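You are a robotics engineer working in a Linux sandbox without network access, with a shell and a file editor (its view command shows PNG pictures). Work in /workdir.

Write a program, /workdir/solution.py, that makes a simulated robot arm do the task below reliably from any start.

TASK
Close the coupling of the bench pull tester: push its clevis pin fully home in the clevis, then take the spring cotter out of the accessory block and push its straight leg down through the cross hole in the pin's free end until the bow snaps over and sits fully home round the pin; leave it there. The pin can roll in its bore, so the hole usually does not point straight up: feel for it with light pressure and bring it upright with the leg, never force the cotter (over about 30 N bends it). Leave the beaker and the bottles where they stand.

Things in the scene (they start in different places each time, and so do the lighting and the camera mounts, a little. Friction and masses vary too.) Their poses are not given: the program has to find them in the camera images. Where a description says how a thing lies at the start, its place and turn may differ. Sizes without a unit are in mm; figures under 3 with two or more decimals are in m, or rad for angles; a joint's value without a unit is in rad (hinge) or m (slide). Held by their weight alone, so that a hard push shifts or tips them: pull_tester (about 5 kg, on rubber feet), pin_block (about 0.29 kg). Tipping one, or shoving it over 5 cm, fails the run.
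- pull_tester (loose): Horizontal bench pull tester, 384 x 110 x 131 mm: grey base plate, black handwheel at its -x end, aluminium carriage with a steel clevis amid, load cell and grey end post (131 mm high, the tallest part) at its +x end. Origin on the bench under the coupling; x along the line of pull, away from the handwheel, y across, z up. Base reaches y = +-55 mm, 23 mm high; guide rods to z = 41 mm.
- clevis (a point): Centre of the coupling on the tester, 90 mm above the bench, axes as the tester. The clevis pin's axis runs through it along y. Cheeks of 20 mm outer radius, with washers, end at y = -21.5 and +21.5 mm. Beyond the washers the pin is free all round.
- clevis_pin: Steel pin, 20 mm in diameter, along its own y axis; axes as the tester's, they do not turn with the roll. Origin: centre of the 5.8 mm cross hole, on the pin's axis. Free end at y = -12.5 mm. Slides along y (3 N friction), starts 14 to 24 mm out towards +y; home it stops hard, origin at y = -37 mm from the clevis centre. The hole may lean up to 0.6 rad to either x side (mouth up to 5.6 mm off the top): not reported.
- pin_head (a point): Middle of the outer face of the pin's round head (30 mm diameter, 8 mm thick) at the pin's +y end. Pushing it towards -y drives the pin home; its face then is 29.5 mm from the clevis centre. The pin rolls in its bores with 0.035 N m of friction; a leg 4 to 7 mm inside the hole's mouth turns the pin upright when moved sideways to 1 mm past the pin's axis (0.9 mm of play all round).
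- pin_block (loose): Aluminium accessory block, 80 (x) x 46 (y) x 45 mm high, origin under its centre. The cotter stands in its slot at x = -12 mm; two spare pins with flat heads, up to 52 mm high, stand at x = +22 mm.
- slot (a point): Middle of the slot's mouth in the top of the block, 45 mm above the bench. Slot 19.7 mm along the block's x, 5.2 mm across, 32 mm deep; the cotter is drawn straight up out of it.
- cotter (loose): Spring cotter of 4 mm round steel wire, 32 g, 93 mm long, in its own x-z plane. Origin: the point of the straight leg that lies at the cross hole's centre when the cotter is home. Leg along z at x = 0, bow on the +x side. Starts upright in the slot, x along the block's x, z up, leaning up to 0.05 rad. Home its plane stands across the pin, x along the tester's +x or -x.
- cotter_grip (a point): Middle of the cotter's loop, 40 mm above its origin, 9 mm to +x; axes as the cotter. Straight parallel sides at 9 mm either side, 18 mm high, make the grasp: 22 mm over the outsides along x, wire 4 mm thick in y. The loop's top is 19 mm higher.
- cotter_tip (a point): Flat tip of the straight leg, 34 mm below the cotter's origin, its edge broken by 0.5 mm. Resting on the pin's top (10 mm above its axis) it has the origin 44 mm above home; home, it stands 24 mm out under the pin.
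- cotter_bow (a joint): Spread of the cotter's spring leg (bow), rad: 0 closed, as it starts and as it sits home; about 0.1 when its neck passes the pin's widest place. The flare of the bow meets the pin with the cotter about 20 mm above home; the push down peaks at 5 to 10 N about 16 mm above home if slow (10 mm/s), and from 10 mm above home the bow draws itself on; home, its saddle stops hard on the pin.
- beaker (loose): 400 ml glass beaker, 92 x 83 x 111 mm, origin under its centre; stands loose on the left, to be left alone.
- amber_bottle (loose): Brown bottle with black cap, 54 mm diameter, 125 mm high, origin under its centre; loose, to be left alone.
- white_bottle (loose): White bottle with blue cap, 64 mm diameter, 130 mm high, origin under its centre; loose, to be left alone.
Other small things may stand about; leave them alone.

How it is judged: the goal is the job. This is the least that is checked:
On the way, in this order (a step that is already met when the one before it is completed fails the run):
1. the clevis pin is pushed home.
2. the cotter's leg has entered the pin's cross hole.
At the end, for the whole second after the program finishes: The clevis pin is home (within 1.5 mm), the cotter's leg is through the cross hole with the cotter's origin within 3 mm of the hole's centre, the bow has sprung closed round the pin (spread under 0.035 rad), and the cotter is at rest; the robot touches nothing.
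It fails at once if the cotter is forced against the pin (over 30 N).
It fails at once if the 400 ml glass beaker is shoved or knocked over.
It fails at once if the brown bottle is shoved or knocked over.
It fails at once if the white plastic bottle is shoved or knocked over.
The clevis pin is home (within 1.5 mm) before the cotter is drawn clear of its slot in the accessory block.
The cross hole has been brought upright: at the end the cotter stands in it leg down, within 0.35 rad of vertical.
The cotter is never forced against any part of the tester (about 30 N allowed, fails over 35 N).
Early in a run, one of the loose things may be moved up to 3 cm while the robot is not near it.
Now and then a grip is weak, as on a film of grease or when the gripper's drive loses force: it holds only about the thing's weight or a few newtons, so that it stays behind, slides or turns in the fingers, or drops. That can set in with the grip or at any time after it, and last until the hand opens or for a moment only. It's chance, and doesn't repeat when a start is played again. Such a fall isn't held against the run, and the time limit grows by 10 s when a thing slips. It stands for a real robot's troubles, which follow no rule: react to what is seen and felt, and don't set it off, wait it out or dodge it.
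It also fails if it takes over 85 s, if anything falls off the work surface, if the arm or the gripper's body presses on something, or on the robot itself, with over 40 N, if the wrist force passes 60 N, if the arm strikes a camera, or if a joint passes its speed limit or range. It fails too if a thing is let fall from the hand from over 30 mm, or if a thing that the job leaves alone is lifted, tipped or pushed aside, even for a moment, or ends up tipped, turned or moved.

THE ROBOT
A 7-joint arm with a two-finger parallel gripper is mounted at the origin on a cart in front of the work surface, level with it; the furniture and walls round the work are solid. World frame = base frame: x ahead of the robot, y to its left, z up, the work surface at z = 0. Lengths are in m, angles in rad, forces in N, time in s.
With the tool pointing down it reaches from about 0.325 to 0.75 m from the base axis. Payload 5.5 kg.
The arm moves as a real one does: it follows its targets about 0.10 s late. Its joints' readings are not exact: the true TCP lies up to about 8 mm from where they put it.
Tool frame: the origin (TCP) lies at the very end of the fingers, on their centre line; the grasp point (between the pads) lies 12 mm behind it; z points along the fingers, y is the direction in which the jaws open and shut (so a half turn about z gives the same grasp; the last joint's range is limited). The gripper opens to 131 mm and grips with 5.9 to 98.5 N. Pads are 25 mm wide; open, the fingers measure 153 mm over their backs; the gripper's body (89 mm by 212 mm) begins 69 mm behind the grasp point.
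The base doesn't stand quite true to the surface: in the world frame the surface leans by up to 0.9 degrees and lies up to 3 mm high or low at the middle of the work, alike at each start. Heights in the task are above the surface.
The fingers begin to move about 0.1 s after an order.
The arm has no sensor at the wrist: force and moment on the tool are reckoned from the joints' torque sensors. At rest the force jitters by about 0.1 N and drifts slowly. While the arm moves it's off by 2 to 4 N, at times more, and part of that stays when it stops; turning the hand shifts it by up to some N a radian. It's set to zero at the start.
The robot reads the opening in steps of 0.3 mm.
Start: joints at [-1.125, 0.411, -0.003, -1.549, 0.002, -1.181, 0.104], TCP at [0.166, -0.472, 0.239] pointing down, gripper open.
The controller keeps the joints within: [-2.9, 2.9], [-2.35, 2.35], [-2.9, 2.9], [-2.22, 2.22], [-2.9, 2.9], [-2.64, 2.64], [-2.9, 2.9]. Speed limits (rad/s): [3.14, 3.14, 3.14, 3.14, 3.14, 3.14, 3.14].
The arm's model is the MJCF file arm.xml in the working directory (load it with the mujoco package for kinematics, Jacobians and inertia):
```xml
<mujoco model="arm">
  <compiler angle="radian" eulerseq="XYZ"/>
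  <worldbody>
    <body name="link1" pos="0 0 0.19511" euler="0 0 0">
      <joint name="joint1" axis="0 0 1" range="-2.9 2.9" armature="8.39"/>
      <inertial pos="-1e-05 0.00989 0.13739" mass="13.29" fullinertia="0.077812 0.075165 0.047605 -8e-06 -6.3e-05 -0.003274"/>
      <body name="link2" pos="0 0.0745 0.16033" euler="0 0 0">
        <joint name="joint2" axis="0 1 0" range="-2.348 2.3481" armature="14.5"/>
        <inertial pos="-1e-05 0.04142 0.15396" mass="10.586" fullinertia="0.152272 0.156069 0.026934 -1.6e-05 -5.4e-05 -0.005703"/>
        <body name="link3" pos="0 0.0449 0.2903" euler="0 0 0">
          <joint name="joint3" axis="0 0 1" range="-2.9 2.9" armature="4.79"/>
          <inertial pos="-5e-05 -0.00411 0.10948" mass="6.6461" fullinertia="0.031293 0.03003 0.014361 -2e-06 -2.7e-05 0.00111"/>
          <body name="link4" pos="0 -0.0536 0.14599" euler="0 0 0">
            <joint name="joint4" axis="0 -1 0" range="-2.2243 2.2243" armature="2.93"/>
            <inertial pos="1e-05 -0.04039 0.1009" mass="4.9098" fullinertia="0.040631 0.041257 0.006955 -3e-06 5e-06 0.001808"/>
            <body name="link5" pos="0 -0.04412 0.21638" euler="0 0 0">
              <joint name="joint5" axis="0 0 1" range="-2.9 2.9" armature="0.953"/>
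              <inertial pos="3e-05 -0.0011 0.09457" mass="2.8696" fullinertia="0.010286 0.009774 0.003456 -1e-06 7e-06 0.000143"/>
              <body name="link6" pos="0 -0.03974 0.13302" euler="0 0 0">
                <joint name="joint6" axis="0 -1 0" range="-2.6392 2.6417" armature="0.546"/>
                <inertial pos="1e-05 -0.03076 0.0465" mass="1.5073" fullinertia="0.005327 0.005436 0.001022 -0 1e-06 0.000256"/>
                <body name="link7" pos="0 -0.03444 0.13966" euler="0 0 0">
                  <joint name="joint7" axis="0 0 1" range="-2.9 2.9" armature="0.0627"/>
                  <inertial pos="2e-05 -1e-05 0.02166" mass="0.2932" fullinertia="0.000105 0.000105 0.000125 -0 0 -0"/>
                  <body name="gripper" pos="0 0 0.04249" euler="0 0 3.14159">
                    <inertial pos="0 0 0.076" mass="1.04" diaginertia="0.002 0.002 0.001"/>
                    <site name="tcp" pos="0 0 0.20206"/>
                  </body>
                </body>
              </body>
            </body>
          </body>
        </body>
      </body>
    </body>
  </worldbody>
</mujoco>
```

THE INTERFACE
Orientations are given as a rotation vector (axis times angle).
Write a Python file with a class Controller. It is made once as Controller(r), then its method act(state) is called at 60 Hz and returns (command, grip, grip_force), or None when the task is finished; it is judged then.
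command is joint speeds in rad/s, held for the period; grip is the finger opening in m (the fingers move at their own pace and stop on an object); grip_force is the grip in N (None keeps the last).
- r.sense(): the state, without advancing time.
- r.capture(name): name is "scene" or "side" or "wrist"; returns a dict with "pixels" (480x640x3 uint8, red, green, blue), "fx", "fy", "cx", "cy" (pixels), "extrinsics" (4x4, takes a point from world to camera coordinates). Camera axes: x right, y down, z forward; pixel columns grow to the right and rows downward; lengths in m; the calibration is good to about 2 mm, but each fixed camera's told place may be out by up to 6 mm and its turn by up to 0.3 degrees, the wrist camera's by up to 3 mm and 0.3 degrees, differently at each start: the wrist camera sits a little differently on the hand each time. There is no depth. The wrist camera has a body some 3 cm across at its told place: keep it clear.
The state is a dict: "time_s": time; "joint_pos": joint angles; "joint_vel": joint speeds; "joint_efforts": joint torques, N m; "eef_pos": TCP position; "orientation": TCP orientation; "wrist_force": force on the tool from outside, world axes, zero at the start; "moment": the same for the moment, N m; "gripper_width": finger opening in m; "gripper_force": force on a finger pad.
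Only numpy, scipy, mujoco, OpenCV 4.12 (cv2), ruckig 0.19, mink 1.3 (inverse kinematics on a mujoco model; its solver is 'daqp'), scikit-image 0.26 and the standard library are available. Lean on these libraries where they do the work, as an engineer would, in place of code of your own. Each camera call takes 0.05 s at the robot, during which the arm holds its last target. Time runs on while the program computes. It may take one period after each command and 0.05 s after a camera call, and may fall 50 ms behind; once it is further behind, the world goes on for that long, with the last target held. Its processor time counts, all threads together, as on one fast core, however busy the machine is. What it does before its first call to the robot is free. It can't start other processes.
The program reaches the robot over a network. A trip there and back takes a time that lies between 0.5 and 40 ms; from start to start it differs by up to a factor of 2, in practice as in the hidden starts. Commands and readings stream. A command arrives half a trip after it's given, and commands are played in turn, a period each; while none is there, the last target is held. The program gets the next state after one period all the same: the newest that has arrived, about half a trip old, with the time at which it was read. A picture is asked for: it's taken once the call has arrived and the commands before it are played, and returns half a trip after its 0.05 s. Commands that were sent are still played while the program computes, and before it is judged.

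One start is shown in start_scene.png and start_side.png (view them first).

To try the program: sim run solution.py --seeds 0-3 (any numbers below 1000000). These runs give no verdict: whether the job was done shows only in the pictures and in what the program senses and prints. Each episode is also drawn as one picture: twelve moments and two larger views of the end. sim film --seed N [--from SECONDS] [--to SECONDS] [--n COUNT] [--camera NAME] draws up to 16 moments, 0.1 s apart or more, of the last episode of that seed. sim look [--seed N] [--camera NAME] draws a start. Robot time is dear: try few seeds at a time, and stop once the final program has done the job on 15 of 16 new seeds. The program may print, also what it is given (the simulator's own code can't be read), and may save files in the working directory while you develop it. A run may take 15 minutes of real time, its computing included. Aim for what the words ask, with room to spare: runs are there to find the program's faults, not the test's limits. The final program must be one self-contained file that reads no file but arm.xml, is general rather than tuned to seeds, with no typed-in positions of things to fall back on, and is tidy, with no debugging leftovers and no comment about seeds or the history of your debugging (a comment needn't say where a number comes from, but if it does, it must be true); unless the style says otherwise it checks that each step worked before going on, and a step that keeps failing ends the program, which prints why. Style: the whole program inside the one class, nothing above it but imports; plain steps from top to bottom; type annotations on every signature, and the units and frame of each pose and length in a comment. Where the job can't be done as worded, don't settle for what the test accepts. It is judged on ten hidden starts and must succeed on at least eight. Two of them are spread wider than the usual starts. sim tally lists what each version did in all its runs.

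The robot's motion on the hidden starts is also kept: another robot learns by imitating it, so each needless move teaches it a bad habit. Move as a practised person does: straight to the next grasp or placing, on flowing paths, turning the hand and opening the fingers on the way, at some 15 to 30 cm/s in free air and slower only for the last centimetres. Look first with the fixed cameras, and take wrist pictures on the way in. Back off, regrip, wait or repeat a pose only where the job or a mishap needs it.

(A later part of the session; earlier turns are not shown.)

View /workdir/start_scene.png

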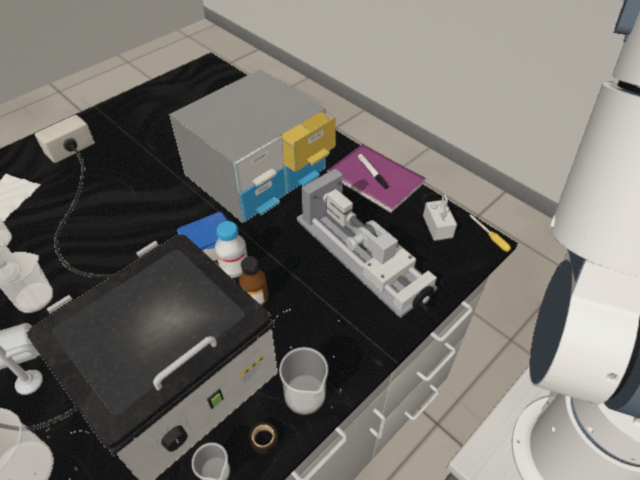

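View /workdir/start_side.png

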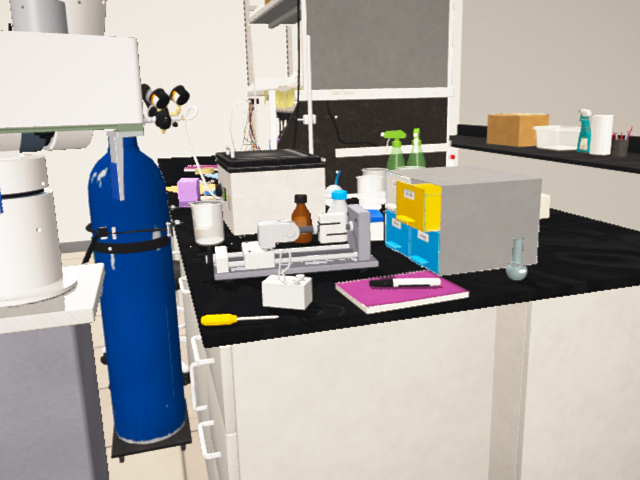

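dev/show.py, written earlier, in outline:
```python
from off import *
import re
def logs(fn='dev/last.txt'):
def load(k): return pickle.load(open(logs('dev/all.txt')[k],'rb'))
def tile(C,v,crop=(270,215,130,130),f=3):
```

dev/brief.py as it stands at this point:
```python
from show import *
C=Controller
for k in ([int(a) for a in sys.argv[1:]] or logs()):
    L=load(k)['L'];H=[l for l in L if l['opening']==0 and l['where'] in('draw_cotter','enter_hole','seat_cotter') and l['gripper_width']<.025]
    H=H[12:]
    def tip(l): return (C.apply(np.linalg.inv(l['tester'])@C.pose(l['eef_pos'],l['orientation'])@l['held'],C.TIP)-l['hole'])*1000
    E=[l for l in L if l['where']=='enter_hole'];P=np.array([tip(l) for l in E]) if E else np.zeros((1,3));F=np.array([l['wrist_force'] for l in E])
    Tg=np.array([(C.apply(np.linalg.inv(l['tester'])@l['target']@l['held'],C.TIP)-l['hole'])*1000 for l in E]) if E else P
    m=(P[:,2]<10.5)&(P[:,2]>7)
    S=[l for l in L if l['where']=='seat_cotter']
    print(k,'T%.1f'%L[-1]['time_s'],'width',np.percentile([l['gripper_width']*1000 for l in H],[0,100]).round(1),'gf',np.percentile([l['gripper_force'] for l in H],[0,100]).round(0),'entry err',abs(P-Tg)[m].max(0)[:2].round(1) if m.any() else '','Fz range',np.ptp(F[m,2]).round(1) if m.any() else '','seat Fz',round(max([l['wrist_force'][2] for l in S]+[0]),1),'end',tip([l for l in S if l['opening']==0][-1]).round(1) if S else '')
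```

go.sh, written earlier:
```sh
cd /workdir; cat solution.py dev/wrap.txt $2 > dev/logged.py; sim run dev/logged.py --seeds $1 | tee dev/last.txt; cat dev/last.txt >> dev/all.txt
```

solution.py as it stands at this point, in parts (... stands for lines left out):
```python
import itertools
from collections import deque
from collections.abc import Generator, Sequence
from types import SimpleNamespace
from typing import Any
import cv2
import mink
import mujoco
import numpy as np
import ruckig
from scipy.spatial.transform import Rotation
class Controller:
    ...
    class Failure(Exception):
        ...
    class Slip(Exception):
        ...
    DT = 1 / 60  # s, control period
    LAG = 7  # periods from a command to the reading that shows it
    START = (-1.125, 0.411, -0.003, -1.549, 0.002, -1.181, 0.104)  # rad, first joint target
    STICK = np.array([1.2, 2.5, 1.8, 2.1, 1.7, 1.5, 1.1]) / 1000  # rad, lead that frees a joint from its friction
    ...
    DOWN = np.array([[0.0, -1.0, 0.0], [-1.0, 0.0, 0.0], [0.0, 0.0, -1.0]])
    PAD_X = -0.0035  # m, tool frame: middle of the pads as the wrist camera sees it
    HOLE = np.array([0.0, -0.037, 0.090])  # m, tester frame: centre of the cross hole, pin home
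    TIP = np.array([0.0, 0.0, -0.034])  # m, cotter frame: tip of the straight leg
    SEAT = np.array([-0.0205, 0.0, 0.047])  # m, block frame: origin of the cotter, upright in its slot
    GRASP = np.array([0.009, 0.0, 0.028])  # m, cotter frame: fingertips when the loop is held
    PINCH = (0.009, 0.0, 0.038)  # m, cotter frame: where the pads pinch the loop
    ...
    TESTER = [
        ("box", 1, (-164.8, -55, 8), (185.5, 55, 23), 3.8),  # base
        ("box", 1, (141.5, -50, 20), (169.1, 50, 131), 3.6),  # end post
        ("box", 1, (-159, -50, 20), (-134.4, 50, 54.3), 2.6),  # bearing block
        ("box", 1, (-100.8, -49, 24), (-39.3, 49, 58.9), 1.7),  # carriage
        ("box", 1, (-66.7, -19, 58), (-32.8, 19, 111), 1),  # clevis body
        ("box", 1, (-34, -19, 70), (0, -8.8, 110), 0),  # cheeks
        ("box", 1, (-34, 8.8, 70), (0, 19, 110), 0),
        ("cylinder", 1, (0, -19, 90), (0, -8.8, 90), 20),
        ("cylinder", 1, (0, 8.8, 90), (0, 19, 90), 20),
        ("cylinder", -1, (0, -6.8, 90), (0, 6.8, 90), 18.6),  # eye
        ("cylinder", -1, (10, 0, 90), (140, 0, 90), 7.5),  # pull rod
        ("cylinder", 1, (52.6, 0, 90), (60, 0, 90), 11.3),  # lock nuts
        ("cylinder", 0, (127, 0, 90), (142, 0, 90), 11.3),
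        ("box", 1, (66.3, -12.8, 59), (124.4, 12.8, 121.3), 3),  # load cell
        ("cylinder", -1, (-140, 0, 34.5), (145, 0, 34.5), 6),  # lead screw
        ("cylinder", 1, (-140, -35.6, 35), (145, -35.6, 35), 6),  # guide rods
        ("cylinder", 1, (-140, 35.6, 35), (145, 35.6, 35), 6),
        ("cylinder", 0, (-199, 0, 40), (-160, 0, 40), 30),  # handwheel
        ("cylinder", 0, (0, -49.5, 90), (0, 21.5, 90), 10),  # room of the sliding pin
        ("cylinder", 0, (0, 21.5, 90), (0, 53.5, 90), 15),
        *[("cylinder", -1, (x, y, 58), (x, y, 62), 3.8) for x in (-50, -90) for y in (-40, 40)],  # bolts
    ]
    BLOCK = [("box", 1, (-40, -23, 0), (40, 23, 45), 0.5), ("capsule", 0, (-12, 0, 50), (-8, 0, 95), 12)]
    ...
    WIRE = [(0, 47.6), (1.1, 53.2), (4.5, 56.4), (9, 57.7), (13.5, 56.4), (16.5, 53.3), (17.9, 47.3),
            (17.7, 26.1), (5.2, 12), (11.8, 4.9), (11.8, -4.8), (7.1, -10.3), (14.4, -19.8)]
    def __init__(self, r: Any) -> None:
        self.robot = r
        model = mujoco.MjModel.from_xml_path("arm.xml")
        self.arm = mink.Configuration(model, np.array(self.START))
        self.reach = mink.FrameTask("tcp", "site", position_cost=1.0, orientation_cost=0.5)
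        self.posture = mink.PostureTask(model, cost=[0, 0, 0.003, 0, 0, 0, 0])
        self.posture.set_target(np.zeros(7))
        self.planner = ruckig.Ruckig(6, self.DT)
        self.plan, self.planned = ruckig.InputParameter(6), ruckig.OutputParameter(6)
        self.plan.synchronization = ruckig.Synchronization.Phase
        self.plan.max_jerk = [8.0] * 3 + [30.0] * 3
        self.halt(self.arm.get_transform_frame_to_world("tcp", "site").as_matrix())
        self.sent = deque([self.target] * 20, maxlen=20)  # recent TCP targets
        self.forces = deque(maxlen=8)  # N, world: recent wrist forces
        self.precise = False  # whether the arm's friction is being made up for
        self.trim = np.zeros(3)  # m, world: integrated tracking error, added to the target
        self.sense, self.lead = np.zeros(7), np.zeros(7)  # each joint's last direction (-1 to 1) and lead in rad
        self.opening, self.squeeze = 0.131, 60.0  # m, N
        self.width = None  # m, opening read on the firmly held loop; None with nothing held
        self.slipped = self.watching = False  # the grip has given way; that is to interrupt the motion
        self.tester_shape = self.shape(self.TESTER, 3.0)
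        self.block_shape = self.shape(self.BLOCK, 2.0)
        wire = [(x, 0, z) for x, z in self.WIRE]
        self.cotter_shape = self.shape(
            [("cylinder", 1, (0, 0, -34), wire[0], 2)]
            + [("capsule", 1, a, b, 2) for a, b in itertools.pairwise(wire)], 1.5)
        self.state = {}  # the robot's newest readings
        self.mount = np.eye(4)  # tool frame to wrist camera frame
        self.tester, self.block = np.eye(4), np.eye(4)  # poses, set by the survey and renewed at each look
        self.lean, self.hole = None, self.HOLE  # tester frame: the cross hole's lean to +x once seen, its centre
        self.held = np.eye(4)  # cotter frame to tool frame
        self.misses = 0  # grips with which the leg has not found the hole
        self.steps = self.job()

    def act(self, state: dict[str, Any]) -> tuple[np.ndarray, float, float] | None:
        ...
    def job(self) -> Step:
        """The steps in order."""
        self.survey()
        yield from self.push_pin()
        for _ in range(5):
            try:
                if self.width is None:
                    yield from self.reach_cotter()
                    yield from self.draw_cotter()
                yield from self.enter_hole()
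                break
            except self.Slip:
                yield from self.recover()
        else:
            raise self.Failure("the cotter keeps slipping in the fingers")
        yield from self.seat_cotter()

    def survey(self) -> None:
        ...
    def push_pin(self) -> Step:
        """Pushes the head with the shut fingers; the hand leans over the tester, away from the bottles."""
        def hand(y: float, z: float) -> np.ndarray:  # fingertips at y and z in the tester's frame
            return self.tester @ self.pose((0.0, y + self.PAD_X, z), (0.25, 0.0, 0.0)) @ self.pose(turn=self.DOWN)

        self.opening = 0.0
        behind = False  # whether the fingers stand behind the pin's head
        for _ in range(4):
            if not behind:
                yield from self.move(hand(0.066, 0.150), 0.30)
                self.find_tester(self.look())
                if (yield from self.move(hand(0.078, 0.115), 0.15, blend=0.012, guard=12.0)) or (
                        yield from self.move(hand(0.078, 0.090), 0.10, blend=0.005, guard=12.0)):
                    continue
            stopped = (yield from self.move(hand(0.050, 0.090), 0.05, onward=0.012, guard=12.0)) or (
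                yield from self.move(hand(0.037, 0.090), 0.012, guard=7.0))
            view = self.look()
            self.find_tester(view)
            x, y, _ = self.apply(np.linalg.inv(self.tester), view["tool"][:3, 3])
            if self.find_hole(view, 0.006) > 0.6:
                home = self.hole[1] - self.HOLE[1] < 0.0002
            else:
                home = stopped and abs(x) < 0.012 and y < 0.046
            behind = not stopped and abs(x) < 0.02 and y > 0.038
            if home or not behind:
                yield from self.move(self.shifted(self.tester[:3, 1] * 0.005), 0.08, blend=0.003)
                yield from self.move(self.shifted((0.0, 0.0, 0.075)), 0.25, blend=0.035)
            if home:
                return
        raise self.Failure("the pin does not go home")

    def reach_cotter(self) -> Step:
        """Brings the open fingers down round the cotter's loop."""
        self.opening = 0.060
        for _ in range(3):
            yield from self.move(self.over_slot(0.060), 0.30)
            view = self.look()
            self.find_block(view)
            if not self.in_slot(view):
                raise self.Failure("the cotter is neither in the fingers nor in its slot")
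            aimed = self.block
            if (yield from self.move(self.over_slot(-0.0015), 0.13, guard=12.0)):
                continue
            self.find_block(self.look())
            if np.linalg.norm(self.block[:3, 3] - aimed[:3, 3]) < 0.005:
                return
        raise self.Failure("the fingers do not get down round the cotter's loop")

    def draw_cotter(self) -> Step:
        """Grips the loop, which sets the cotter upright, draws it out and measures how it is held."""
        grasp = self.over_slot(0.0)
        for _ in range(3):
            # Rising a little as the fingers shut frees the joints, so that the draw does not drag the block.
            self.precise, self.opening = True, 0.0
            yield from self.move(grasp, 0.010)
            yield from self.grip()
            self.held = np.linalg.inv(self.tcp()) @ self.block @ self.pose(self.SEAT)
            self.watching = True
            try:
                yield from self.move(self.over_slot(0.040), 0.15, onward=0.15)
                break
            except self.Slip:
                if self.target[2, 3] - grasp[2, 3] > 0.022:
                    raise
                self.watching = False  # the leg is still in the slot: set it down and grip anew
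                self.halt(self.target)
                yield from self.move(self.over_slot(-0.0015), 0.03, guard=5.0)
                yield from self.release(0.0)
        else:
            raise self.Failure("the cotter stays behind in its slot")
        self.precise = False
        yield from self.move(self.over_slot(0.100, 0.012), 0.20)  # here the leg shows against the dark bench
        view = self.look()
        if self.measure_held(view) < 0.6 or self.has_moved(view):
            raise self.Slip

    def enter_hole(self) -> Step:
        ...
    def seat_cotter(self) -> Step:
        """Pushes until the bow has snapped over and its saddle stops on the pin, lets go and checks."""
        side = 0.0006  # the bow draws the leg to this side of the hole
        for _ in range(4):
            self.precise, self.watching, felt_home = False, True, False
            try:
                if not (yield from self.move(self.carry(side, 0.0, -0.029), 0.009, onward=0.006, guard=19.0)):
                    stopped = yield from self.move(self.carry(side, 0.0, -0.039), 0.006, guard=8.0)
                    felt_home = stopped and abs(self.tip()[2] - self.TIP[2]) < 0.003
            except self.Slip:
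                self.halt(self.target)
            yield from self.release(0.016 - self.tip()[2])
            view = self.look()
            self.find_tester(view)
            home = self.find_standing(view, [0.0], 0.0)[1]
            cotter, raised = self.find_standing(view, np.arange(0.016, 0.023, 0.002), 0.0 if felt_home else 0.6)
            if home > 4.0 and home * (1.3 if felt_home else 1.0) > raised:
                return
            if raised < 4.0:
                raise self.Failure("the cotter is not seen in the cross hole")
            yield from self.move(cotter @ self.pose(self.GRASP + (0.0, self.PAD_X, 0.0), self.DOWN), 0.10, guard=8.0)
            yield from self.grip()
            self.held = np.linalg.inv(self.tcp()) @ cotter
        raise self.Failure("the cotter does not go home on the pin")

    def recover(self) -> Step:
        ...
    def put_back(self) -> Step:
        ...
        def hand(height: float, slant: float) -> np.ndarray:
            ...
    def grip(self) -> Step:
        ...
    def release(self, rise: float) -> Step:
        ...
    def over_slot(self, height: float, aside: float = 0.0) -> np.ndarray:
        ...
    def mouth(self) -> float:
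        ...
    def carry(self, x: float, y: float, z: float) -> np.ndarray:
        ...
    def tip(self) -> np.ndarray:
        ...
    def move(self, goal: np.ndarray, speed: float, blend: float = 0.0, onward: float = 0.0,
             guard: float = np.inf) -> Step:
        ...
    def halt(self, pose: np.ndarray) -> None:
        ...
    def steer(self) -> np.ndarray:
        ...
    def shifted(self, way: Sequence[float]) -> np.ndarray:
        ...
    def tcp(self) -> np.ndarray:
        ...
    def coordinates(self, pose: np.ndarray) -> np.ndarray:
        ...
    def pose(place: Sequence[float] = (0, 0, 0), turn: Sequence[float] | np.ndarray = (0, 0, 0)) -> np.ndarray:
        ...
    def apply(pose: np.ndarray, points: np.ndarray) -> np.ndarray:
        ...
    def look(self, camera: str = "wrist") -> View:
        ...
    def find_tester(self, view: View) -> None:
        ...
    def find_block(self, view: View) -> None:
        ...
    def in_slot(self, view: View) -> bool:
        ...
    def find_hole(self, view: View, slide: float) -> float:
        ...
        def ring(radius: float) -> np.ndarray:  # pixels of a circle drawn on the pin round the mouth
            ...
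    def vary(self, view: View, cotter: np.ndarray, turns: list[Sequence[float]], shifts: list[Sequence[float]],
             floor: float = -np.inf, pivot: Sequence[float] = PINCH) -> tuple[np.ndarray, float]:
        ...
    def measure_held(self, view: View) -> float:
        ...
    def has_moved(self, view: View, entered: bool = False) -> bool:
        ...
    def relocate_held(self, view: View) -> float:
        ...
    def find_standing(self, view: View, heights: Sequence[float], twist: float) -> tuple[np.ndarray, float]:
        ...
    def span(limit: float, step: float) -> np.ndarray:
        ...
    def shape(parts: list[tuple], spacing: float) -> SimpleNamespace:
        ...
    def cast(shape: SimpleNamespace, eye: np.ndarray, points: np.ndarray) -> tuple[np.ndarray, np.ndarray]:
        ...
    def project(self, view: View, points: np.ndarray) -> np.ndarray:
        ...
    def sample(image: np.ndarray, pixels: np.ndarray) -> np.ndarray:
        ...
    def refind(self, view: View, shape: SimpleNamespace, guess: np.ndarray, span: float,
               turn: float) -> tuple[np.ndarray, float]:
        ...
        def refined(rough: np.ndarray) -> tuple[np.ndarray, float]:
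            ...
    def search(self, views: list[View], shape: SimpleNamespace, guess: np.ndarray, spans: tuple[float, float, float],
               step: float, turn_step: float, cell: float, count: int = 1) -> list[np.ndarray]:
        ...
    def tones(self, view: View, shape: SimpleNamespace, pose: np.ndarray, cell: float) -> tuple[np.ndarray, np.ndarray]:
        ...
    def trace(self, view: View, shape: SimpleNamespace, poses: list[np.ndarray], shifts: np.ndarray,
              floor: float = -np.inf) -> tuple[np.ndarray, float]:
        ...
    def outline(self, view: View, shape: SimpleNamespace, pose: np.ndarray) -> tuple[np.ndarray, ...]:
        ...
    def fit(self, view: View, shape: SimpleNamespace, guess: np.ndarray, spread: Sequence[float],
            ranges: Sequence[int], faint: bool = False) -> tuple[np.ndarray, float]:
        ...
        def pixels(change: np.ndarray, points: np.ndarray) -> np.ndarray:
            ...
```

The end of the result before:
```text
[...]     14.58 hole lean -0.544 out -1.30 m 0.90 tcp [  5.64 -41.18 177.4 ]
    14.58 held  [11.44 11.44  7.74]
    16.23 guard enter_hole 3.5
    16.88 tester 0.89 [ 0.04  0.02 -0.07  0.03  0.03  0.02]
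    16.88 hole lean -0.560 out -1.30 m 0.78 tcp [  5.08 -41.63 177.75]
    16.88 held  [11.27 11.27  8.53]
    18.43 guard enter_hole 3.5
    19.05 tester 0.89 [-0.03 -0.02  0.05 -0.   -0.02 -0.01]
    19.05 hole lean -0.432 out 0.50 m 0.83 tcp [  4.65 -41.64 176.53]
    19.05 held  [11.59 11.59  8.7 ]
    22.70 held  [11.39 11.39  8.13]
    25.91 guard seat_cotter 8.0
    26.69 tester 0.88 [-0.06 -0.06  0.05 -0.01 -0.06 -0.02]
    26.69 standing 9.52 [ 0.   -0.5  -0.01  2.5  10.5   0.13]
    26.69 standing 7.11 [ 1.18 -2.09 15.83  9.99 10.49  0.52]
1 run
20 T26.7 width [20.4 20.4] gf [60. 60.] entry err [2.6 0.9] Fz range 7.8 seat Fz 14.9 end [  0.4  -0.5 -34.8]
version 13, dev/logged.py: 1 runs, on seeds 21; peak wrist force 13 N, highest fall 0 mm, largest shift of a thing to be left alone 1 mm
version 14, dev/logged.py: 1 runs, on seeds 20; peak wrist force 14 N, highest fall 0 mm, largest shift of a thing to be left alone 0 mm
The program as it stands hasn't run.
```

```bash
cd /workdir/dev; python - <<'E'
from show import *
L=load(21)['L']
for l in L:
    if 7.3<l['time_s']<9.6: print('%.2f'%l['time_s'],l['where'],l['opening'],'z %.1f %.1f'%(l['target'][2,3]*1000,l['eef_pos'][2]*1000),'%.1f %.0f'%(l['gripper_width']*1000,l['gripper_force']))
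E
```

```text
7.31 draw_cotter 0.0 z 74.1 76.0 59.9 0
7.38 draw_cotter 0.0 z 74.1 74.5 59.9 0
7.40 draw_cotter 0.0 z 74.2 74.5 59.9 0
7.42 draw_cotter 0.0 z 74.4 74.6 59.9 0
7.43 draw_cotter 0.0 z 74.6 74.7 59.9 0
7.45 draw_cotter 0.0 z 74.7 74.7 59.9 0
7.47 draw_cotter 0.0 z 74.9 74.7 59.9 0
7.48 draw_cotter 0.0 z 74.9 74.6 59.6 0
7.50 draw_cotter 0.0 z 75.0 74.6 58.2 0
7.52 draw_cotter 0.0 z 75.0 74.5 56.2 0
7.53 draw_cotter 0.0 z 75.0 74.5 53.6 0
7.55 draw_cotter 0.0 z 75.0 74.6 50.4 0
7.57 draw_cotter 0.0 z 75.0 74.6 47.2 0
7.58 draw_cotter 0.0 z 75.0 74.7 43.8 0
7.60 draw_cotter 0.0 z 75.0 74.7 40.0 0
7.62 draw_cotter 0.0 z 75.0 74.6 36.3 0
7.63 draw_cotter 0.0 z 75.0 74.6 32.5 0
7.65 draw_cotter 0.0 z 75.0 74.5 28.8 0
7.67 draw_cotter 0.0 z 75.0 74.5 25.1 0
7.68 draw_cotter 0.0 z 75.0 74.5 21.3 30
7.70 draw_cotter 0.0 z 75.0 74.6 20.7 60
7.72 draw_cotter 0.0 z 75.0 74.6 20.4 60
7.73 draw_cotter 0.0 z 75.0 74.7 20.4 60
7.75 draw_cotter 0.0 z 75.0 74.7 20.4 60
7.77 draw_cotter 0.0 z 75.1 74.8 20.4 60
7.78 draw_cotter 0.0 z 75.4 74.8 20.4 60
7.80 draw_cotter 0.0 z 75.7 74.9 20.4 60
7.82 draw_cotter 0.0 z 76.2 74.9 20.4 60
7.83 draw_cotter 0.0 z 76.9 74.9 20.4 60
7.85 draw_cotter 0.0 z 76.9 75.0 21.0 21
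7.87 draw_cotter 0.0 z 76.8 75.0 22.2 0
7.88 draw_cotter 0.0 z 76.7 75.1 24.5 0
7.90 draw_cotter 0.0 z 76.5 75.2 25.9 0
7.92 draw_cotter 0.0 z 76.1 75.4 27.1 0
7.93 draw_cotter 0.0 z 75.7 75.6 27.9 0
7.95 draw_cotter 0.0 z 75.2 75.8 28.5 0
7.97 draw_cotter 0.0 z 74.8 75.9 29.1 0
7.98 draw_cotter 0.0 z 74.3 75.8 29.4 0
8.00 draw_cotter 0.0 z 74.0 75.7 29.4 0
8.02 draw_cotter 0.0 z 73.7 75.5 29.7 0
8.03 draw_cotter 0.0 z 73.5 75.4 29.7 0
8.05 draw_cotter 0.0 z 73.5 75.4 30.0 0
8.07 draw_cotter 0.0 z 73.5 75.5 30.0 0
8.08 draw_cotter 0.0 z 73.5 75.6 30.0 0
8.10 release 0.06 z 73.5 75.7 30.0 0
8.12 draw_cotter 0.0 z 73.5 75.7 30.0 0
8.13 draw_cotter 0.0 z 73.5 75.7 30.0 0
8.15 draw_cotter 0.0 z 73.6 75.5 30.0 0
8.17 draw_cotter 0.0 z 73.8 75.4 30.0 0
8.18 draw_cotter 0.0 z 73.9 75.2 30.0 0
8.20 draw_cotter 0.0 z 74.1 75.1 30.0 0
8.22 draw_cotter 0.0 z 74.3 75.0 30.0 0
8.23 draw_cotter 0.0 z 74.4 75.0 30.0 0
8.25 draw_cotter 0.0 z 74.6 75.0 29.7 0
8.27 draw_cotter 0.0 z 74.8 75.0 28.2 0
8.28 draw_cotter 0.0 z 74.9 75.0 26.2 0
8.30 draw_cotter 0.0 z 74.9 74.9 23.6 0
8.32 draw_cotter 0.0 z 75.0 74.8 20.7 55
8.33 draw_cotter 0.0 z 75.0 74.8 20.4 60
8.35 draw_cotter 0.0 z 75.0 74.7 20.4 60
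8.37 draw_cotter 0.0 z 75.0 74.8 20.4 60
8.38 draw_cotter 0.0 z 75.0 74.8 20.4 60
8.40 draw_cotter 0.0 z 75.0 74.8 20.4 60
8.42 draw_cotter 0.0 z 75.0 74.8 20.4 60
8.43 draw_cotter 0.0 z 75.1 74.7 20.4 60
8.45 draw_cotter 0.0 z 75.4 74.7 20.4 60
8.47 draw_cotter 0.0 z 75.7 74.7 20.4 60
8.48 draw_cotter 0.0 z 76.2 74.7 20.4 60
8.50 draw_cotter 0.0 z 76.9 74.7 20.4 60
8.52 draw_cotter 0.0 z 77.6 74.7 20.7 45
8.53 draw_cotter 0.0 z 77.6 74.7 21.0 25
8.55 draw_cotter 0.0 z 77.6 74.7 21.3 14
8.57 draw_cotter 0.0 z 77.5 74.6 21.6 8
8.58 draw_cotter 0.0 z 77.3 74.6 21.6 4
8.60 draw_cotter 0.0 z 76.9 74.7 21.9 2
8.62 draw_cotter 0.0 z 76.5 74.8 22.2 1
8.63 draw_cotter 0.0 z 76.0 74.9 22.2 1
8.65 draw_cotter 0.0 z 75.5 75.0 22.5 1
8.67 draw_cotter 0.0 z 75.0 75.0 22.2 1
8.68 draw_cotter 0.0 z 74.5 74.9 22.2 1
8.70 draw_cotter 0.0 z 74.1 74.8 22.2 1
8.72 draw_cotter 0.0 z 73.8 74.8 22.5 1
8.73 draw_cotter 0.0 z 73.6 74.8 22.5 1
8.75 draw_cotter 0.0 z 73.5 74.8 22.5 1
8.77 draw_cotter 0.0 z 73.5 74.9 22.5 1
8.78 draw_cotter 0.0 z 73.5 74.9 22.2 1
8.80 draw_cotter 0.06 z 73.5 74.9 22.2 1
8.82 draw_cotter 0.06 z 73.5 74.9 22.2 1
8.83 draw_cotter 0.06 z 73.5 74.8 21.9 1
8.85 draw_cotter 0.06 z 73.5 74.7 21.9 1
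8.87 draw_cotter 0.06 z 73.5 74.5 22.2 1
8.88 draw_cotter 0.06 z 73.5 74.4 22.2 1
8.90 draw_cotter 0.06 z 73.5 74.2 22.2 1
8.92 draw_cotter 0.06 z 73.5 74.1 22.5 0
8.93 draw_cotter 0.06 z 73.5 74.0 23.9 0
8.95 draw_cotter 0.06 z 73.5 73.9 25.9 0
8.97 release 0.06 z 73.5 73.8 28.5 0
8.98 draw_cotter 0.0 z 73.5 73.7 31.7 0
9.00 draw_cotter 0.0 z 73.5 73.6 34.8 0
9.02 draw_cotter 0.0 z 73.6 73.5 38.3 0
9.03 draw_cotter 0.0 z 73.8 73.4 42.0 0
9.05 draw_cotter 0.0 z 73.9 73.4 45.8 0
9.07 draw_cotter 0.0 z 74.1 73.4 49.5 0
9.08 draw_cotter 0.0 z 74.3 73.4 52.7 0
9.10 draw_cotter 0.0 z 74.4 73.5 54.4 0
9.12 draw_cotter 0.0 z 74.6 73.6 54.7 0
9.13 draw_cotter 0.0 z 74.8 73.7 53.6 0
9.15 draw_cotter 0.0 z 74.9 73.8 51.6 0
9.17 draw_cotter 0.0 z 74.9 73.9 49.2 0
9.18 draw_cotter 0.0 z 75.0 73.9 46.4 0
9.20 draw_cotter 0.0 z 75.0 73.9 43.2 0
9.22 draw_cotter 0.0 z 75.0 73.9 39.7 0
9.23 draw_cotter 0.0 z 75.0 74.0 36.0 0
9.25 draw_cotter 0.0 z 75.0 74.0 32.5 0
9.27 draw_cotter 0.0 z 75.0 74.0 28.8 0
9.28 draw_cotter 0.0 z 75.0 74.0 24.8 0
9.30 draw_cotter 0.0 z 75.0 74.0 21.0 24
9.32 draw_cotter 0.0 z 75.0 73.9 20.4 60
9.33 draw_cotter 0.0 z 75.0 74.0 20.4 60
9.35 draw_cotter 0.0 z 75.0 74.0 20.4 60
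9.37 draw_cotter 0.0 z 75.0 74.0 20.4 60
9.38 draw_cotter 0.0 z 75.1 74.0 20.4 60
9.40 draw_cotter 0.0 z 75.4 74.0 20.4 60
9.42 draw_cotter 0.0 z 75.7 74.1 20.4 60
9.43 draw_cotter 0.0 z 76.2 74.1 20.4 60
9.45 draw_cotter 0.0 z 76.9 74.2 20.4 60
9.47 draw_cotter 0.0 z 77.6 74.4 20.4 60
9.48 draw_cotter 0.0 z 78.6 74.6 20.4 60
9.50 draw_cotter 0.0 z 79.6 74.9 20.7 34
9.52 draw_cotter 0.0 z 79.6 75.3 21.0 19
9.53 draw_cotter 0.0 z 79.6 75.7 21.3 11
9.55 draw_cotter 0.0 z 79.5 76.3 21.6 9
9.57 draw_cotter 0.0 z 79.2 77.0 21.6 7
9.58 draw_cotter 0.0 z 78.9 77.8 21.6 7
```

```bash
cd /workdir; python - <<'E'
s=open('solution.py').read()
a='''        for _ in range(3):
            # Rising'''
assert a in s
s=s.replace(a,a.replace('3','8'))
a='''        for _ in range(5):
            try:'''
assert a in s
s=s.replace(a,a.replace('5','6'))
a='''        for _ in range(4):
            self.precise, self.watching, felt_home'''
assert a in s
s=s.replace(a,a.replace('4','6'))
open('solution.py','w').write(s)
E
F="picture|LOG"; bash dev/go.sh 21 dev/t_blind.txt | grep -v -E "$F"; (cd dev; python brief.py); sim tally | tail -2
```

```text
seed 21: ran (28.47 s, 0.41 s of it while the program computed)
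  peaks (forces smoothed over 0.04 s; joint_speed as a share of its limit): {'wrist_N': 13.42, 'joint_speed': 0.25}
  printed:
    2.66 tester 0.83 [ 14.22 -13.33  -1.18   0.34   0.5   -0.68]
    4.71 guard push_pin 7.0
    4.71 tester 0.81 [ 0.28  0.39 -0.43  0.54  0.62  0.1 ]
    6.47 block 1.00 [-0.88  5.01  0.18  0.18  0.06 -0.45]
    7.26 block 0.98 [-0.09  0.   -0.5   0.14  0.09 -0.06]
    7.50 grip
    8.30 grip
    9.30 cotter 0.98 [ -9.19   3.72 -61.79   0.01  -0.17   0.08]
    9.30 held  [16.24 16.24 10.99]
    10.50 tester 0.85 [ 0.83  1.21 -0.59  0.05 -0.04  0.03]
    10.50 held  [9.36 9.36 6.67]
    11.70 guard enter_hole 3.5
    12.22 tester 0.85 [-0.02  0.06  0.02  0.09  0.02  0.02]
    12.22 held  [9.36 9.36 6.48]
    13.44 guard enter_hole 3.5
    13.96 tester 0.85 [ 0.04 -0.06 -0.04 -0.06 -0.    0.01]
    13.96 held  [9.85 9.85 6.34]
    15.17 guard enter_hole 3.5
    15.68 tester 0.84 [-0.04  0.03  0.03  0.05 -0.04  0.02]
    15.68 held  [8.99 8.99 6.08]
    16.95 guard enter_hole 3.5
    17.48 tester 0.86 [ 0.02  0.06 -0.01  0.04  0.   -0.03]
    17.48 held  [9.09 9.09 6.47]
    18.76 guard enter_hole 3.5
    19.31 tester 0.81 [-0.01 -0.    0.01  0.01  0.    0.02]
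    19.31 held  [9.1  9.1  6.29]
    23.05 held  [10.63 10.53  6.29]
    26.10 guard seat_cotter 8.0
    26.88 tester 0.91 [ 0.02 -0.14 -0.01 -0.12 -0.06 -0.07]
    26.88 standing 9.77 [-0.49 -0.5   0.11 -4.99 17.5  -0.44]
    26.88 standing 6.55 [ 2.38 -0.84 17.84  7.49 10.5   0.39]
1 run
21 T26.9 width [20.4 24.5] gf [ 0. 60.] entry err [0.2 0.2] Fz range 1.6 seat Fz 12.8 end [  1.1  -0.9 -33.6]
version 15, dev/logged.py: 1 runs, on seeds 21; peak wrist force 13 N, highest fall 0 mm, largest shift of a thing to be left alone 6 mm
The program as it stands hasn't run.
```

```bash
cd /workdir/dev; python - <<'E'
from show import *
d=load(21);L=d['L'];B=[v for v in d['V'] if v['where']=='reach_cotter'][-1]['fits'][0][1];Bi=np.linalg.inv(B)
for l in L[::2]:
    if 7.3<l['time_s']<9.1: print('%.2f'%l['time_s'],l['where'],l['opening'],((Bi@l['target'])[:3,3]*1000).round(1),((Bi@np.r_[l['eef_pos'],1])[:3]*1000).round(1),(l['trim']*1000).round(1),(B[:3,:3].T@l['wrist_force']).round(1),'%.1f %.0f'%(l['gripper_width']*1000,l['gripper_force']))
C=Controller(None);v=[v for v in d['V'] if v['where']=='draw_cotter'][0];C.mount=d['mount'];C.state=v['state'];C.robot=Fake({'wrist':v});vv=C.look();C.block=B;C.find_block(vv);print((Bi@C.block)[:3]*[1,1,1,1000])
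E
```

```text
7.33 draw_cotter 0.0 [-11.5  -3.4  74. ] [-12.2  -4.8  74.4] [0.  0.1 0. ] [ 2.2 -0.5 -1.1] 59.9 0
7.37 draw_cotter 0.0 [-11.5  -3.4  74.3] [-11.8  -4.9  74.5] [ 0.1  0.2 -0. ] [ 2.4 -0.7  0. ] 59.9 0
7.40 draw_cotter 0.0 [-11.5  -3.5  74.6] [-11.6  -4.8  74.6] [ 0.1  0.3 -0.1] [ 3.3 -1.6  0.6] 59.9 0
7.43 draw_cotter 0.0 [-11.5  -3.5  74.9] [-11.6  -4.7  74.6] [ 0.1  0.4 -0.1] [ 3.  -1.   0.2] 59.6 0
7.47 draw_cotter 0.0 [-11.5  -3.5  75. ] [-11.7  -4.6  74.5] [ 0.1  0.5 -0.1] [ 2.6 -1.4 -0.4] 56.2 0
7.50 draw_cotter 0.0 [-11.5  -3.5  75. ] [-11.8  -4.6  74.5] [ 0.2  0.6 -0.2] [ 2.7 -1.8  0.4] 50.4 0
7.53 draw_cotter 0.0 [-11.5  -3.5  75. ] [-12.   -4.4  74.6] [ 0.2  0.7 -0.1] [ 2.7 -2.2  1. ] 43.8 0
7.57 draw_cotter 0.0 [-11.5  -3.5  75. ] [-12.4  -4.   74.5] [ 0.3  0.7 -0.1] [ 1.7 -1.2  1.2] 36.3 0
7.60 draw_cotter 0.0 [-11.5  -3.5  75. ] [-12.6  -3.5  74.4] [ 0.4  0.7 -0.1] [ 1.3 -0.1  1.3] 28.8 0
7.63 draw_cotter 0.0 [-11.5  -3.5  75. ] [-12.5  -3.3  74.4] [ 0.5  0.7 -0. ] [0.2 0.  0.8] 21.3 33
7.67 draw_cotter 0.0 [-11.5  -3.5  75. ] [-12.   -3.3  74.6] [0.5 0.7 0. ] [ 1.9 -0.   0.5] 20.7 60
7.70 draw_cotter 0.0 [-11.5  -3.5  75. ] [-11.8  -3.3  74.7] [0.5 0.7 0.1] [1.6 0.6 1.2] 20.7 60
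7.73 draw_cotter 0.0 [-11.5  -3.5  75.4] [-11.6  -3.3  74.8] [0.5 0.7 0.1] [1.1 0.1 1.1] 20.7 60
7.77 draw_cotter 0.0 [-11.5  -3.5  76.3] [-11.6  -3.2  74.9] [0.6 0.6 0.1] [1.5 0.3 1.2] 20.4 60
7.80 draw_cotter 0.0 [-11.5  -3.5  76.9] [-11.6  -3.2  74.9] [0.6 0.6 0.1] [1.8 0.5 1.8] 21.0 21
7.83 draw_cotter 0.0 [-11.5  -3.5  76.7] [-11.7  -3.2  75.1] [0.6 0.6 0.1] [2.5 1.1 1.1] 24.5 0
7.87 draw_cotter 0.0 [-11.5  -3.5  76.2] [-11.7  -3.1  75.4] [0.6 0.6 0.1] [2.2 1.2 1.1] 27.1 0
7.90 draw_cotter 0.0 [-11.5  -3.5  75.3] [-11.5  -3.2  75.9] [0.6 0.5 0.2] [1.5 0.8 0.6] 28.5 0
7.93 draw_cotter 0.0 [-11.5  -3.5  74.4] [-11.2  -3.3  76. ] [0.6 0.5 0.3] [2.1 0.4 0.5] 29.4 0
7.97 draw_cotter 0.0 [-11.5  -3.5  73.7] [-11.6  -3.1  75.6] [0.6 0.5 0.3] [ 1.4  0.4 -1.3] 29.7 0
8.00 draw_cotter 0.0 [-11.5  -3.5  73.5] [-11.9  -3.   75.5] [0.6 0.4 0.4] [-0.7  0.8 -0.6] 30.0 0
8.03 draw_cotter 0.0 [-11.5  -3.5  73.5] [-11.   -3.5  75.8] [0.6 0.4 0.3] [ 0.8 -0.5  0.1] 30.0 0
8.07 draw_cotter 0.0 [-11.5  -3.5  73.5] [-9.9 -3.9 75.9] [0.5 0.5 0.2] [ 2.6 -1.1  0.5] 30.0 0
8.10 draw_cotter 0.0 [-11.5  -3.5  73.7] [-9.5 -3.9 75.7] [0.3 0.5 0. ] [ 0.8 -0.3  1. ] 30.0 0
8.13 draw_cotter 0.0 [-11.5  -3.5  74. ] [-9.7 -3.8 75.4] [ 0.2  0.5 -0.2] [-0.3  0.   0.8] 30.0 0
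8.17 draw_cotter 0.0 [-11.5  -3.5  74.3] [-9.8 -3.7 75.2] [ 0.   0.6 -0.3] [1.3 0.2 0.4] 30.0 0
8.20 draw_cotter 0.0 [-11.5  -3.5  74.6] [-10.1  -3.6  75.1] [-0.1  0.6 -0.4] [-0.   0.3  0.6] 30.0 0
8.23 draw_cotter 0.0 [-11.5  -3.5  74.9] [-10.5  -3.4  75. ] [-0.2  0.6 -0.5] [0.6 0.1 0.6] 28.2 0
8.27 draw_cotter 0.0 [-11.5  -3.5  75. ] [-10.8  -3.2  74.9] [-0.3  0.5 -0.6] [1.7 0.4 0.4] 23.6 0
8.30 draw_cotter 0.0 [-11.5  -3.5  75. ] [-11.1  -3.2  74.7] [-0.3  0.5 -0.6] [1.1 0.5 1.7] 20.4 60
8.33 draw_cotter 0.0 [-11.5  -3.5  75. ] [-11.1  -3.2  74.8] [-0.3  0.5 -0.6] [1.1 0.2 0.9] 20.4 60
8.37 draw_cotter 0.0 [-11.5  -3.5  75. ] [-11.1  -3.1  74.8] [-0.4  0.5 -0.6] [ 1.2 -0.4  1.3] 20.4 60
8.40 draw_cotter 0.0 [-11.5  -3.5  75.4] [-11.2  -3.1  74.7] [-0.4  0.4 -0.6] [ 1.5 -0.4  2.2] 20.4 60
8.43 draw_cotter 0.0 [-11.5  -3.5  76.3] [-11.2  -3.1  74.7] [-0.4  0.4 -0.6] [ 1.7 -0.4  1.9] 20.4 60
8.47 draw_cotter 0.0 [-11.5  -3.5  77.7] [-11.2  -3.1  74.7] [-0.5  0.4 -0.6] [ 1.7 -0.7  1.7] 20.4 60
8.50 draw_cotter 0.0 [-11.5  -3.5  79.7] [-11.2  -3.1  74.7] [-0.5  0.4 -0.6] [ 2.2 -0.9  2. ] 20.4 60
8.53 draw_cotter 0.0 [-11.5  -3.5  82.2] [-11.6  -2.9  74.8] [-0.5  0.4 -0.6] [ 3.4 -0.6  1.1] 20.4 60
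8.57 draw_cotter 0.0 [-11.5  -3.5  85.3] [-13.1  -2.5  75. ] [-0.5  0.4 -0.6] [ 2.2 -0.8 -1.2] 20.4 60
8.60 draw_cotter 0.0 [-11.5  -3.5  88.9] [-15.  -2.  76.] [-0.5  0.4 -0.6] [ 1.1 -0.5 -1.1] 20.4 60
8.63 draw_cotter 0.0 [-11.5  -3.5  93.1] [-15.7  -1.9  78.2] [-0.5  0.4 -0.6] [ 0.9 -0.2 -1.2] 20.4 60
8.67 draw_cotter 0.0 [-11.5  -3.5  97.8] [-15.4  -2.1  81.3] [-0.5  0.4 -0.6] [ 1.4  0.3 -0.8] 20.4 60
8.70 draw_cotter 0.0 [-11.5  -3.5 102.8] [-14.9  -2.3  85.1] [-0.5  0.4 -0.6] [ 1.5 -1.2 -0.3] 20.4 60
8.73 draw_cotter 0.0 [-11.5  -3.5 107.8] [-14.3  -2.5  89.5] [-0.5  0.4 -0.6] [-0.4  0.6 -1.8] 20.4 60
8.77 draw_cotter 0.0 [-11.5  -3.5 112.8] [-14.   -2.7  94.3] [-0.5  0.4 -0.6] [2.6 0.5 1.2] 20.4 60
8.80 draw_cotter 0.0 [-11.5  -3.5 117.8] [-13.8  -2.8  99.3] [-0.5  0.4 -0.6] [ 0.7 -0.7 -0.3] 20.4 60
8.83 draw_cotter 0.0 [-11.5  -3.3 122.9] [-13.6  -2.8 104.4] [-0.5  0.4 -0.6] [ 1.6 -0.6 -0.4] 20.4 60
8.87 draw_cotter 0.0 [-11.5  -2.7 128.4] [-13.5  -2.8 109.5] [-0.5  0.4 -0.6] [ 1.3  1.6 -1.2] 20.4 60
8.90 draw_cotter 0.0 [-11.5  -1.7 134.6] [-13.6  -2.8 114.6] [-0.5  0.4 -0.6] [1.6 0.5 0.5] 20.4 60
8.93 draw_cotter 0.0 [-11.5  -0.6 141. ] [-13.7  -2.8 119.7] [-0.5  0.4 -0.6] [ 2.2 -0.4 -0.4] 20.4 60
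8.97 draw_cotter 0.0 [-11.5   0.6 147.6] [-14.1  -2.5 125. ] [-0.5  0.4 -0.6] [ 2.2  0.2 -0.9] 20.4 60
9.00 draw_cotter 0.0 [-11.5   1.7 153.9] [-14.7  -2.2 130.7] [-0.5  0.4 -0.6] [ 0.6  0.4 -0.7] 20.4 60
9.03 draw_cotter 0.0 [-11.5   2.8 159.7] [-15.2  -1.8 136.8] [-0.5  0.4 -0.6] [ 1.5  0.6 -1.1] 20.4 60
9.07 draw_cotter 0.0 [-11.5   3.9 164.8] [-15.3  -0.9 143.2] [-0.5  0.4 -0.6] [0.8 0.3 0.1] 20.4 60
[[ 1.      0.0091  0.0003 -5.6067]
 [-0.0091  1.     -0.0008  1.5529]
 [-0.0003  0.0008  1.      0.8808]]
```

```bash
cd /workdir; python - <<'E'
s=open('solution.py').read()
a='''                yield from self.move(self.over_slot(0.040), 0.15, onward=0.15)
'''
assert a in s
s=s.replace(a,'''                yield from self.move(self.over_slot(0.002), 0.012, onward=0.012)
'''+a)
a='''                yield from self.move(self.over_slot(-0.0015), 0.03, guard=5.0)
'''
assert a in s
s=s.replace(a,a.replace('0.03,','0.015,'))
open('solution.py','w').write(s)
E
grep -v find_hole dev/t_blind.txt | sed 's/t0>.4/t0>.75/; s/else: return r\[0\],.03/elif st["time_s"]-s.t0>.2: return r[0],.03/' > dev/t_left.txt
F="picture|LOG"; bash dev/go.sh 22 dev/t_left.txt | grep -v -E "$F"; (cd dev; python brief.py); sim tally | tail -2
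```

```text
seed 22: ran (21.69 s, 0.56 s of it while the program computed)
  peaks (forces smoothed over 0.04 s; joint_speed as a share of its limit): {'wrist_N': 12.64, 'joint_speed': 0.22}
  printed:
    2.95 tester 0.93 [ 6.33  6.35 -0.19  0.62  0.71  0.13]
    5.09 guard push_pin 7.0
    5.09 tester 0.88 [ 0.22 -0.03  0.4   0.28 -0.06 -0.06]
    5.09 hole lean 0.560 out -0.30 m 0.99 tcp [-0.33 41.55 89.41]
    7.11 block 1.00 [12.25  0.58 -2.28  0.12  0.01 -0.07]
    7.94 block 0.97 [-0.15  0.13 -0.73  0.11  0.07 -0.24]
    8.16 grip
    9.51 grip
    10.68 cotter 0.99 [ -8.27   3.41 -59.87   0.    -1.78  -0.07]
    10.68 held  [16.63 16.63 10.51]
    11.98 tester 0.95 [ 17.52 -11.3   -1.39  -0.07   0.06   0.16]
    11.98 hole lean 0.512 out -0.30 m 0.90 tcp [ -2.98 -28.5  178.84]
    11.98 held  [12.05 12.05  7.69]
    12.55 tester 0.91 [ 0.07  0.08 -0.06 -0.15  0.07 -0.03]
    12.55 hole lean 0.512 out -0.50 m 0.91 tcp [ 13.25 -39.8  175.32]
    12.55 held  [12.66 12.66  7.9 ]
    16.16 held  [11.02 11.02  6.59]
    19.33 guard seat_cotter 8.0
    20.12 tester 0.93 [-0.04 -0.07  0.05 -0.   -0.04 -0.  ]
    20.12 standing 9.25 [ 0.   -0.5   0.05 -9.98 13.99 -0.7 ]
    20.12 standing 7.01 [ 1.89 -0.45 17.9   2.5  10.5   0.13]
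1 run
22 T20.1 width [20.4 24.5] gf [ 0. 60.] entry err [0.  0.3] Fz range 1.3 seat Fz 13.1 end [  1.2   0.3 -34.3]
version 16, dev/logged.py: 1 runs, on seeds 22; peak wrist force 13 N, highest fall 1 mm, largest shift of a thing to be left alone 2 mm
The program as it stands hasn't run.
```

```bash
cd /workdir; python - <<'E'
s=open('solution.py').read()
a='''        self.halt(self.arm.get_transform_frame_to_world("tcp", "site").as_matrix())
'''
assert a in s
s=s.replace(a,'''        self.target = self.arm.get_transform_frame_to_world("tcp", "site").as_matrix()  # pose the TCP is sent to
        self.halt(self.target)
''')
a='''        yield from self.seat_cotter()
'''
s=s.replace(a,a+'''        print("Done: the pin is home and the cotter sits home round it.")
''')
open('solution.py','w').write(s)
import ast
t=ast.parse(s)
for n in ast.walk(t):
    if isinstance(n,ast.FunctionDef):
        if n.returns is None or any(a.annotation is None and a.arg!='self' for a in n.args.args): print('unannotated',n.name)
        if s.count(n.name)<2: print('unused',n.name)
print([type(n).__name__ for n in t.body], max(map(len,s.splitlines())))
E
grep -n -i -E "seed|dbg|debug|pickle|print" solution.py; md5sum solution.py; sim run solution.py --seeds 100-103
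```

```text
unused __init__
unused act
['Import', 'ImportFrom', 'ImportFrom', 'ImportFrom', 'ImportFrom', 'Import', 'Import', 'Import', 'Import', 'Import', 'ImportFrom', 'ClassDef'] 120
123:            print(f"Stopped: {failure}")
145:        print("Done: the pin is home and the cotter sits home round it.")
b816984f9a271d4c5e4c80fef30c51a4  solution.py
seed 100: ran (20.09 s, 0.52 s of it while the program computed)
  peaks (forces smoothed over 0.04 s; joint_speed as a share of its limit): {'wrist_N': 13.83, 'joint_speed': 0.22}
  printed:
    Done: the pin is home and the cotter sits home round it.
seed 101: ran (23.25 s, 0.45 s of it while the program computed)
  peaks (forces smoothed over 0.04 s; joint_speed as a share of its limit): {'wrist_N': 13.83, 'joint_speed': 0.22}
  printed:
    Done: the pin is home and the cotter sits home round it.
seed 102: ran (18.83 s, 0.46 s of it while the program computed)
  peaks (forces smoothed over 0.04 s; joint_speed as a share of its limit): {'wrist_N': 12.86, 'joint_speed': 0.29}
  printed:
    Done: the pin is home and the cotter sits home round it.
seed 103: ran (19.76 s, 0.44 s of it while the program computed)
  peaks (forces smoothed over 0.04 s; joint_speed as a share of its limit): {'wrist_N': 14.98, 'joint_speed': 0.2}
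  printed:
    Done: the pin is home and the cotter sits home round it.
seed 100 drawn, picture: /workdir/pics/film_55_100.png
seed 101 drawn, picture: /workdir/pics/film_55_101.png
seed 102 drawn, picture: /workdir/pics/film_55_102.png
seed 103 drawn, picture: /workdir/pics/film_55_103.png
4 run
```

View /workdir/pics/film_55_101.png

```bash
cd /workdir; sim tally | tail -1
```

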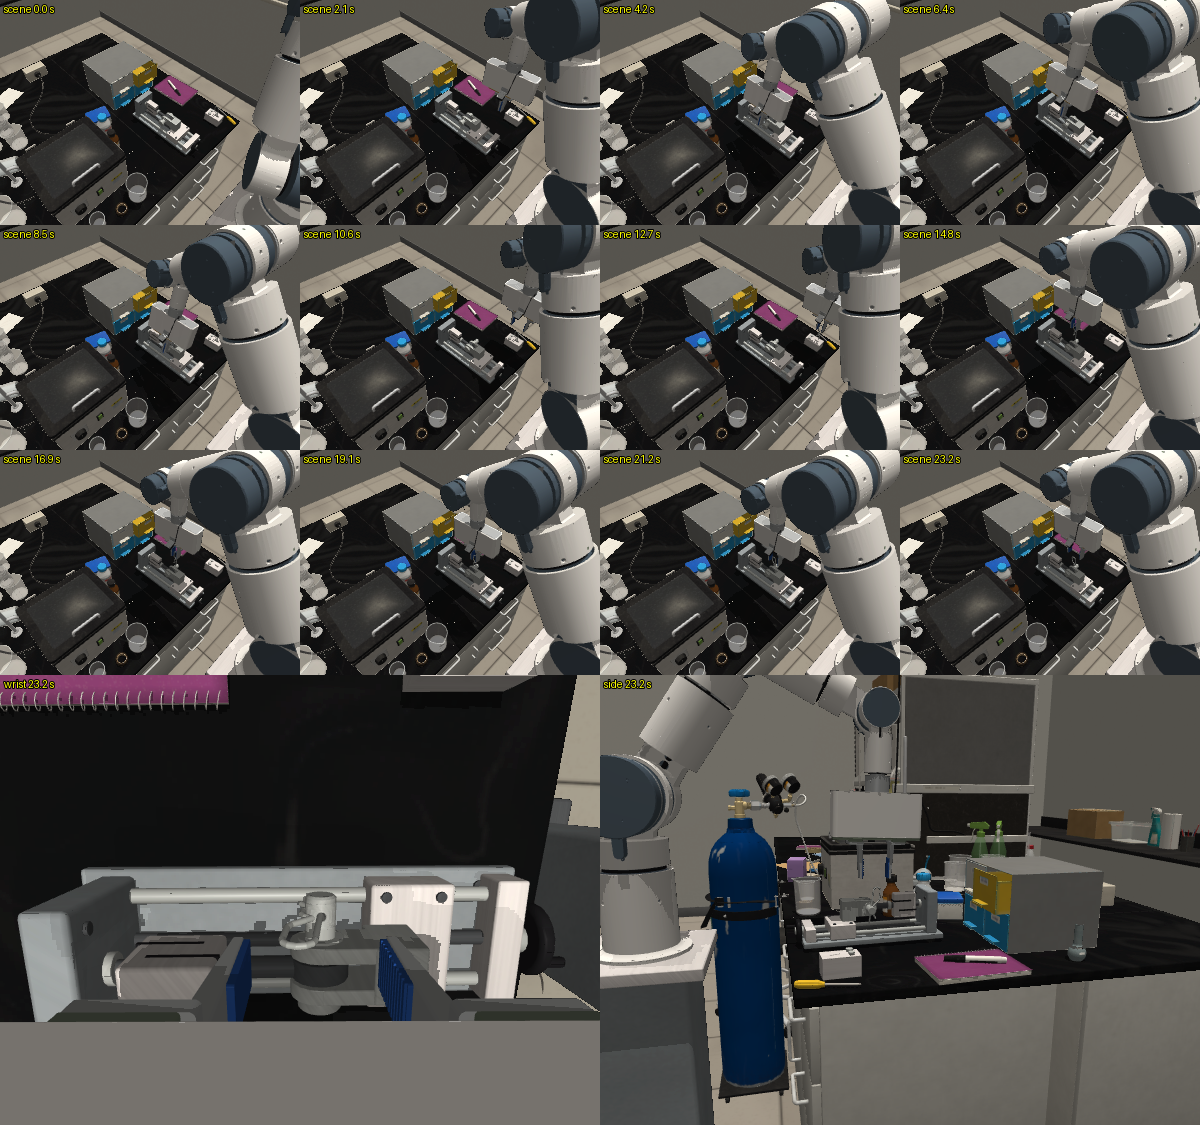

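```text
version 17, solution.py as it stands: 4 runs, on seeds 100-103; peak wrist force 15 N, highest fall 0 mm, largest shift of a thing to be left alone 1 mm
```

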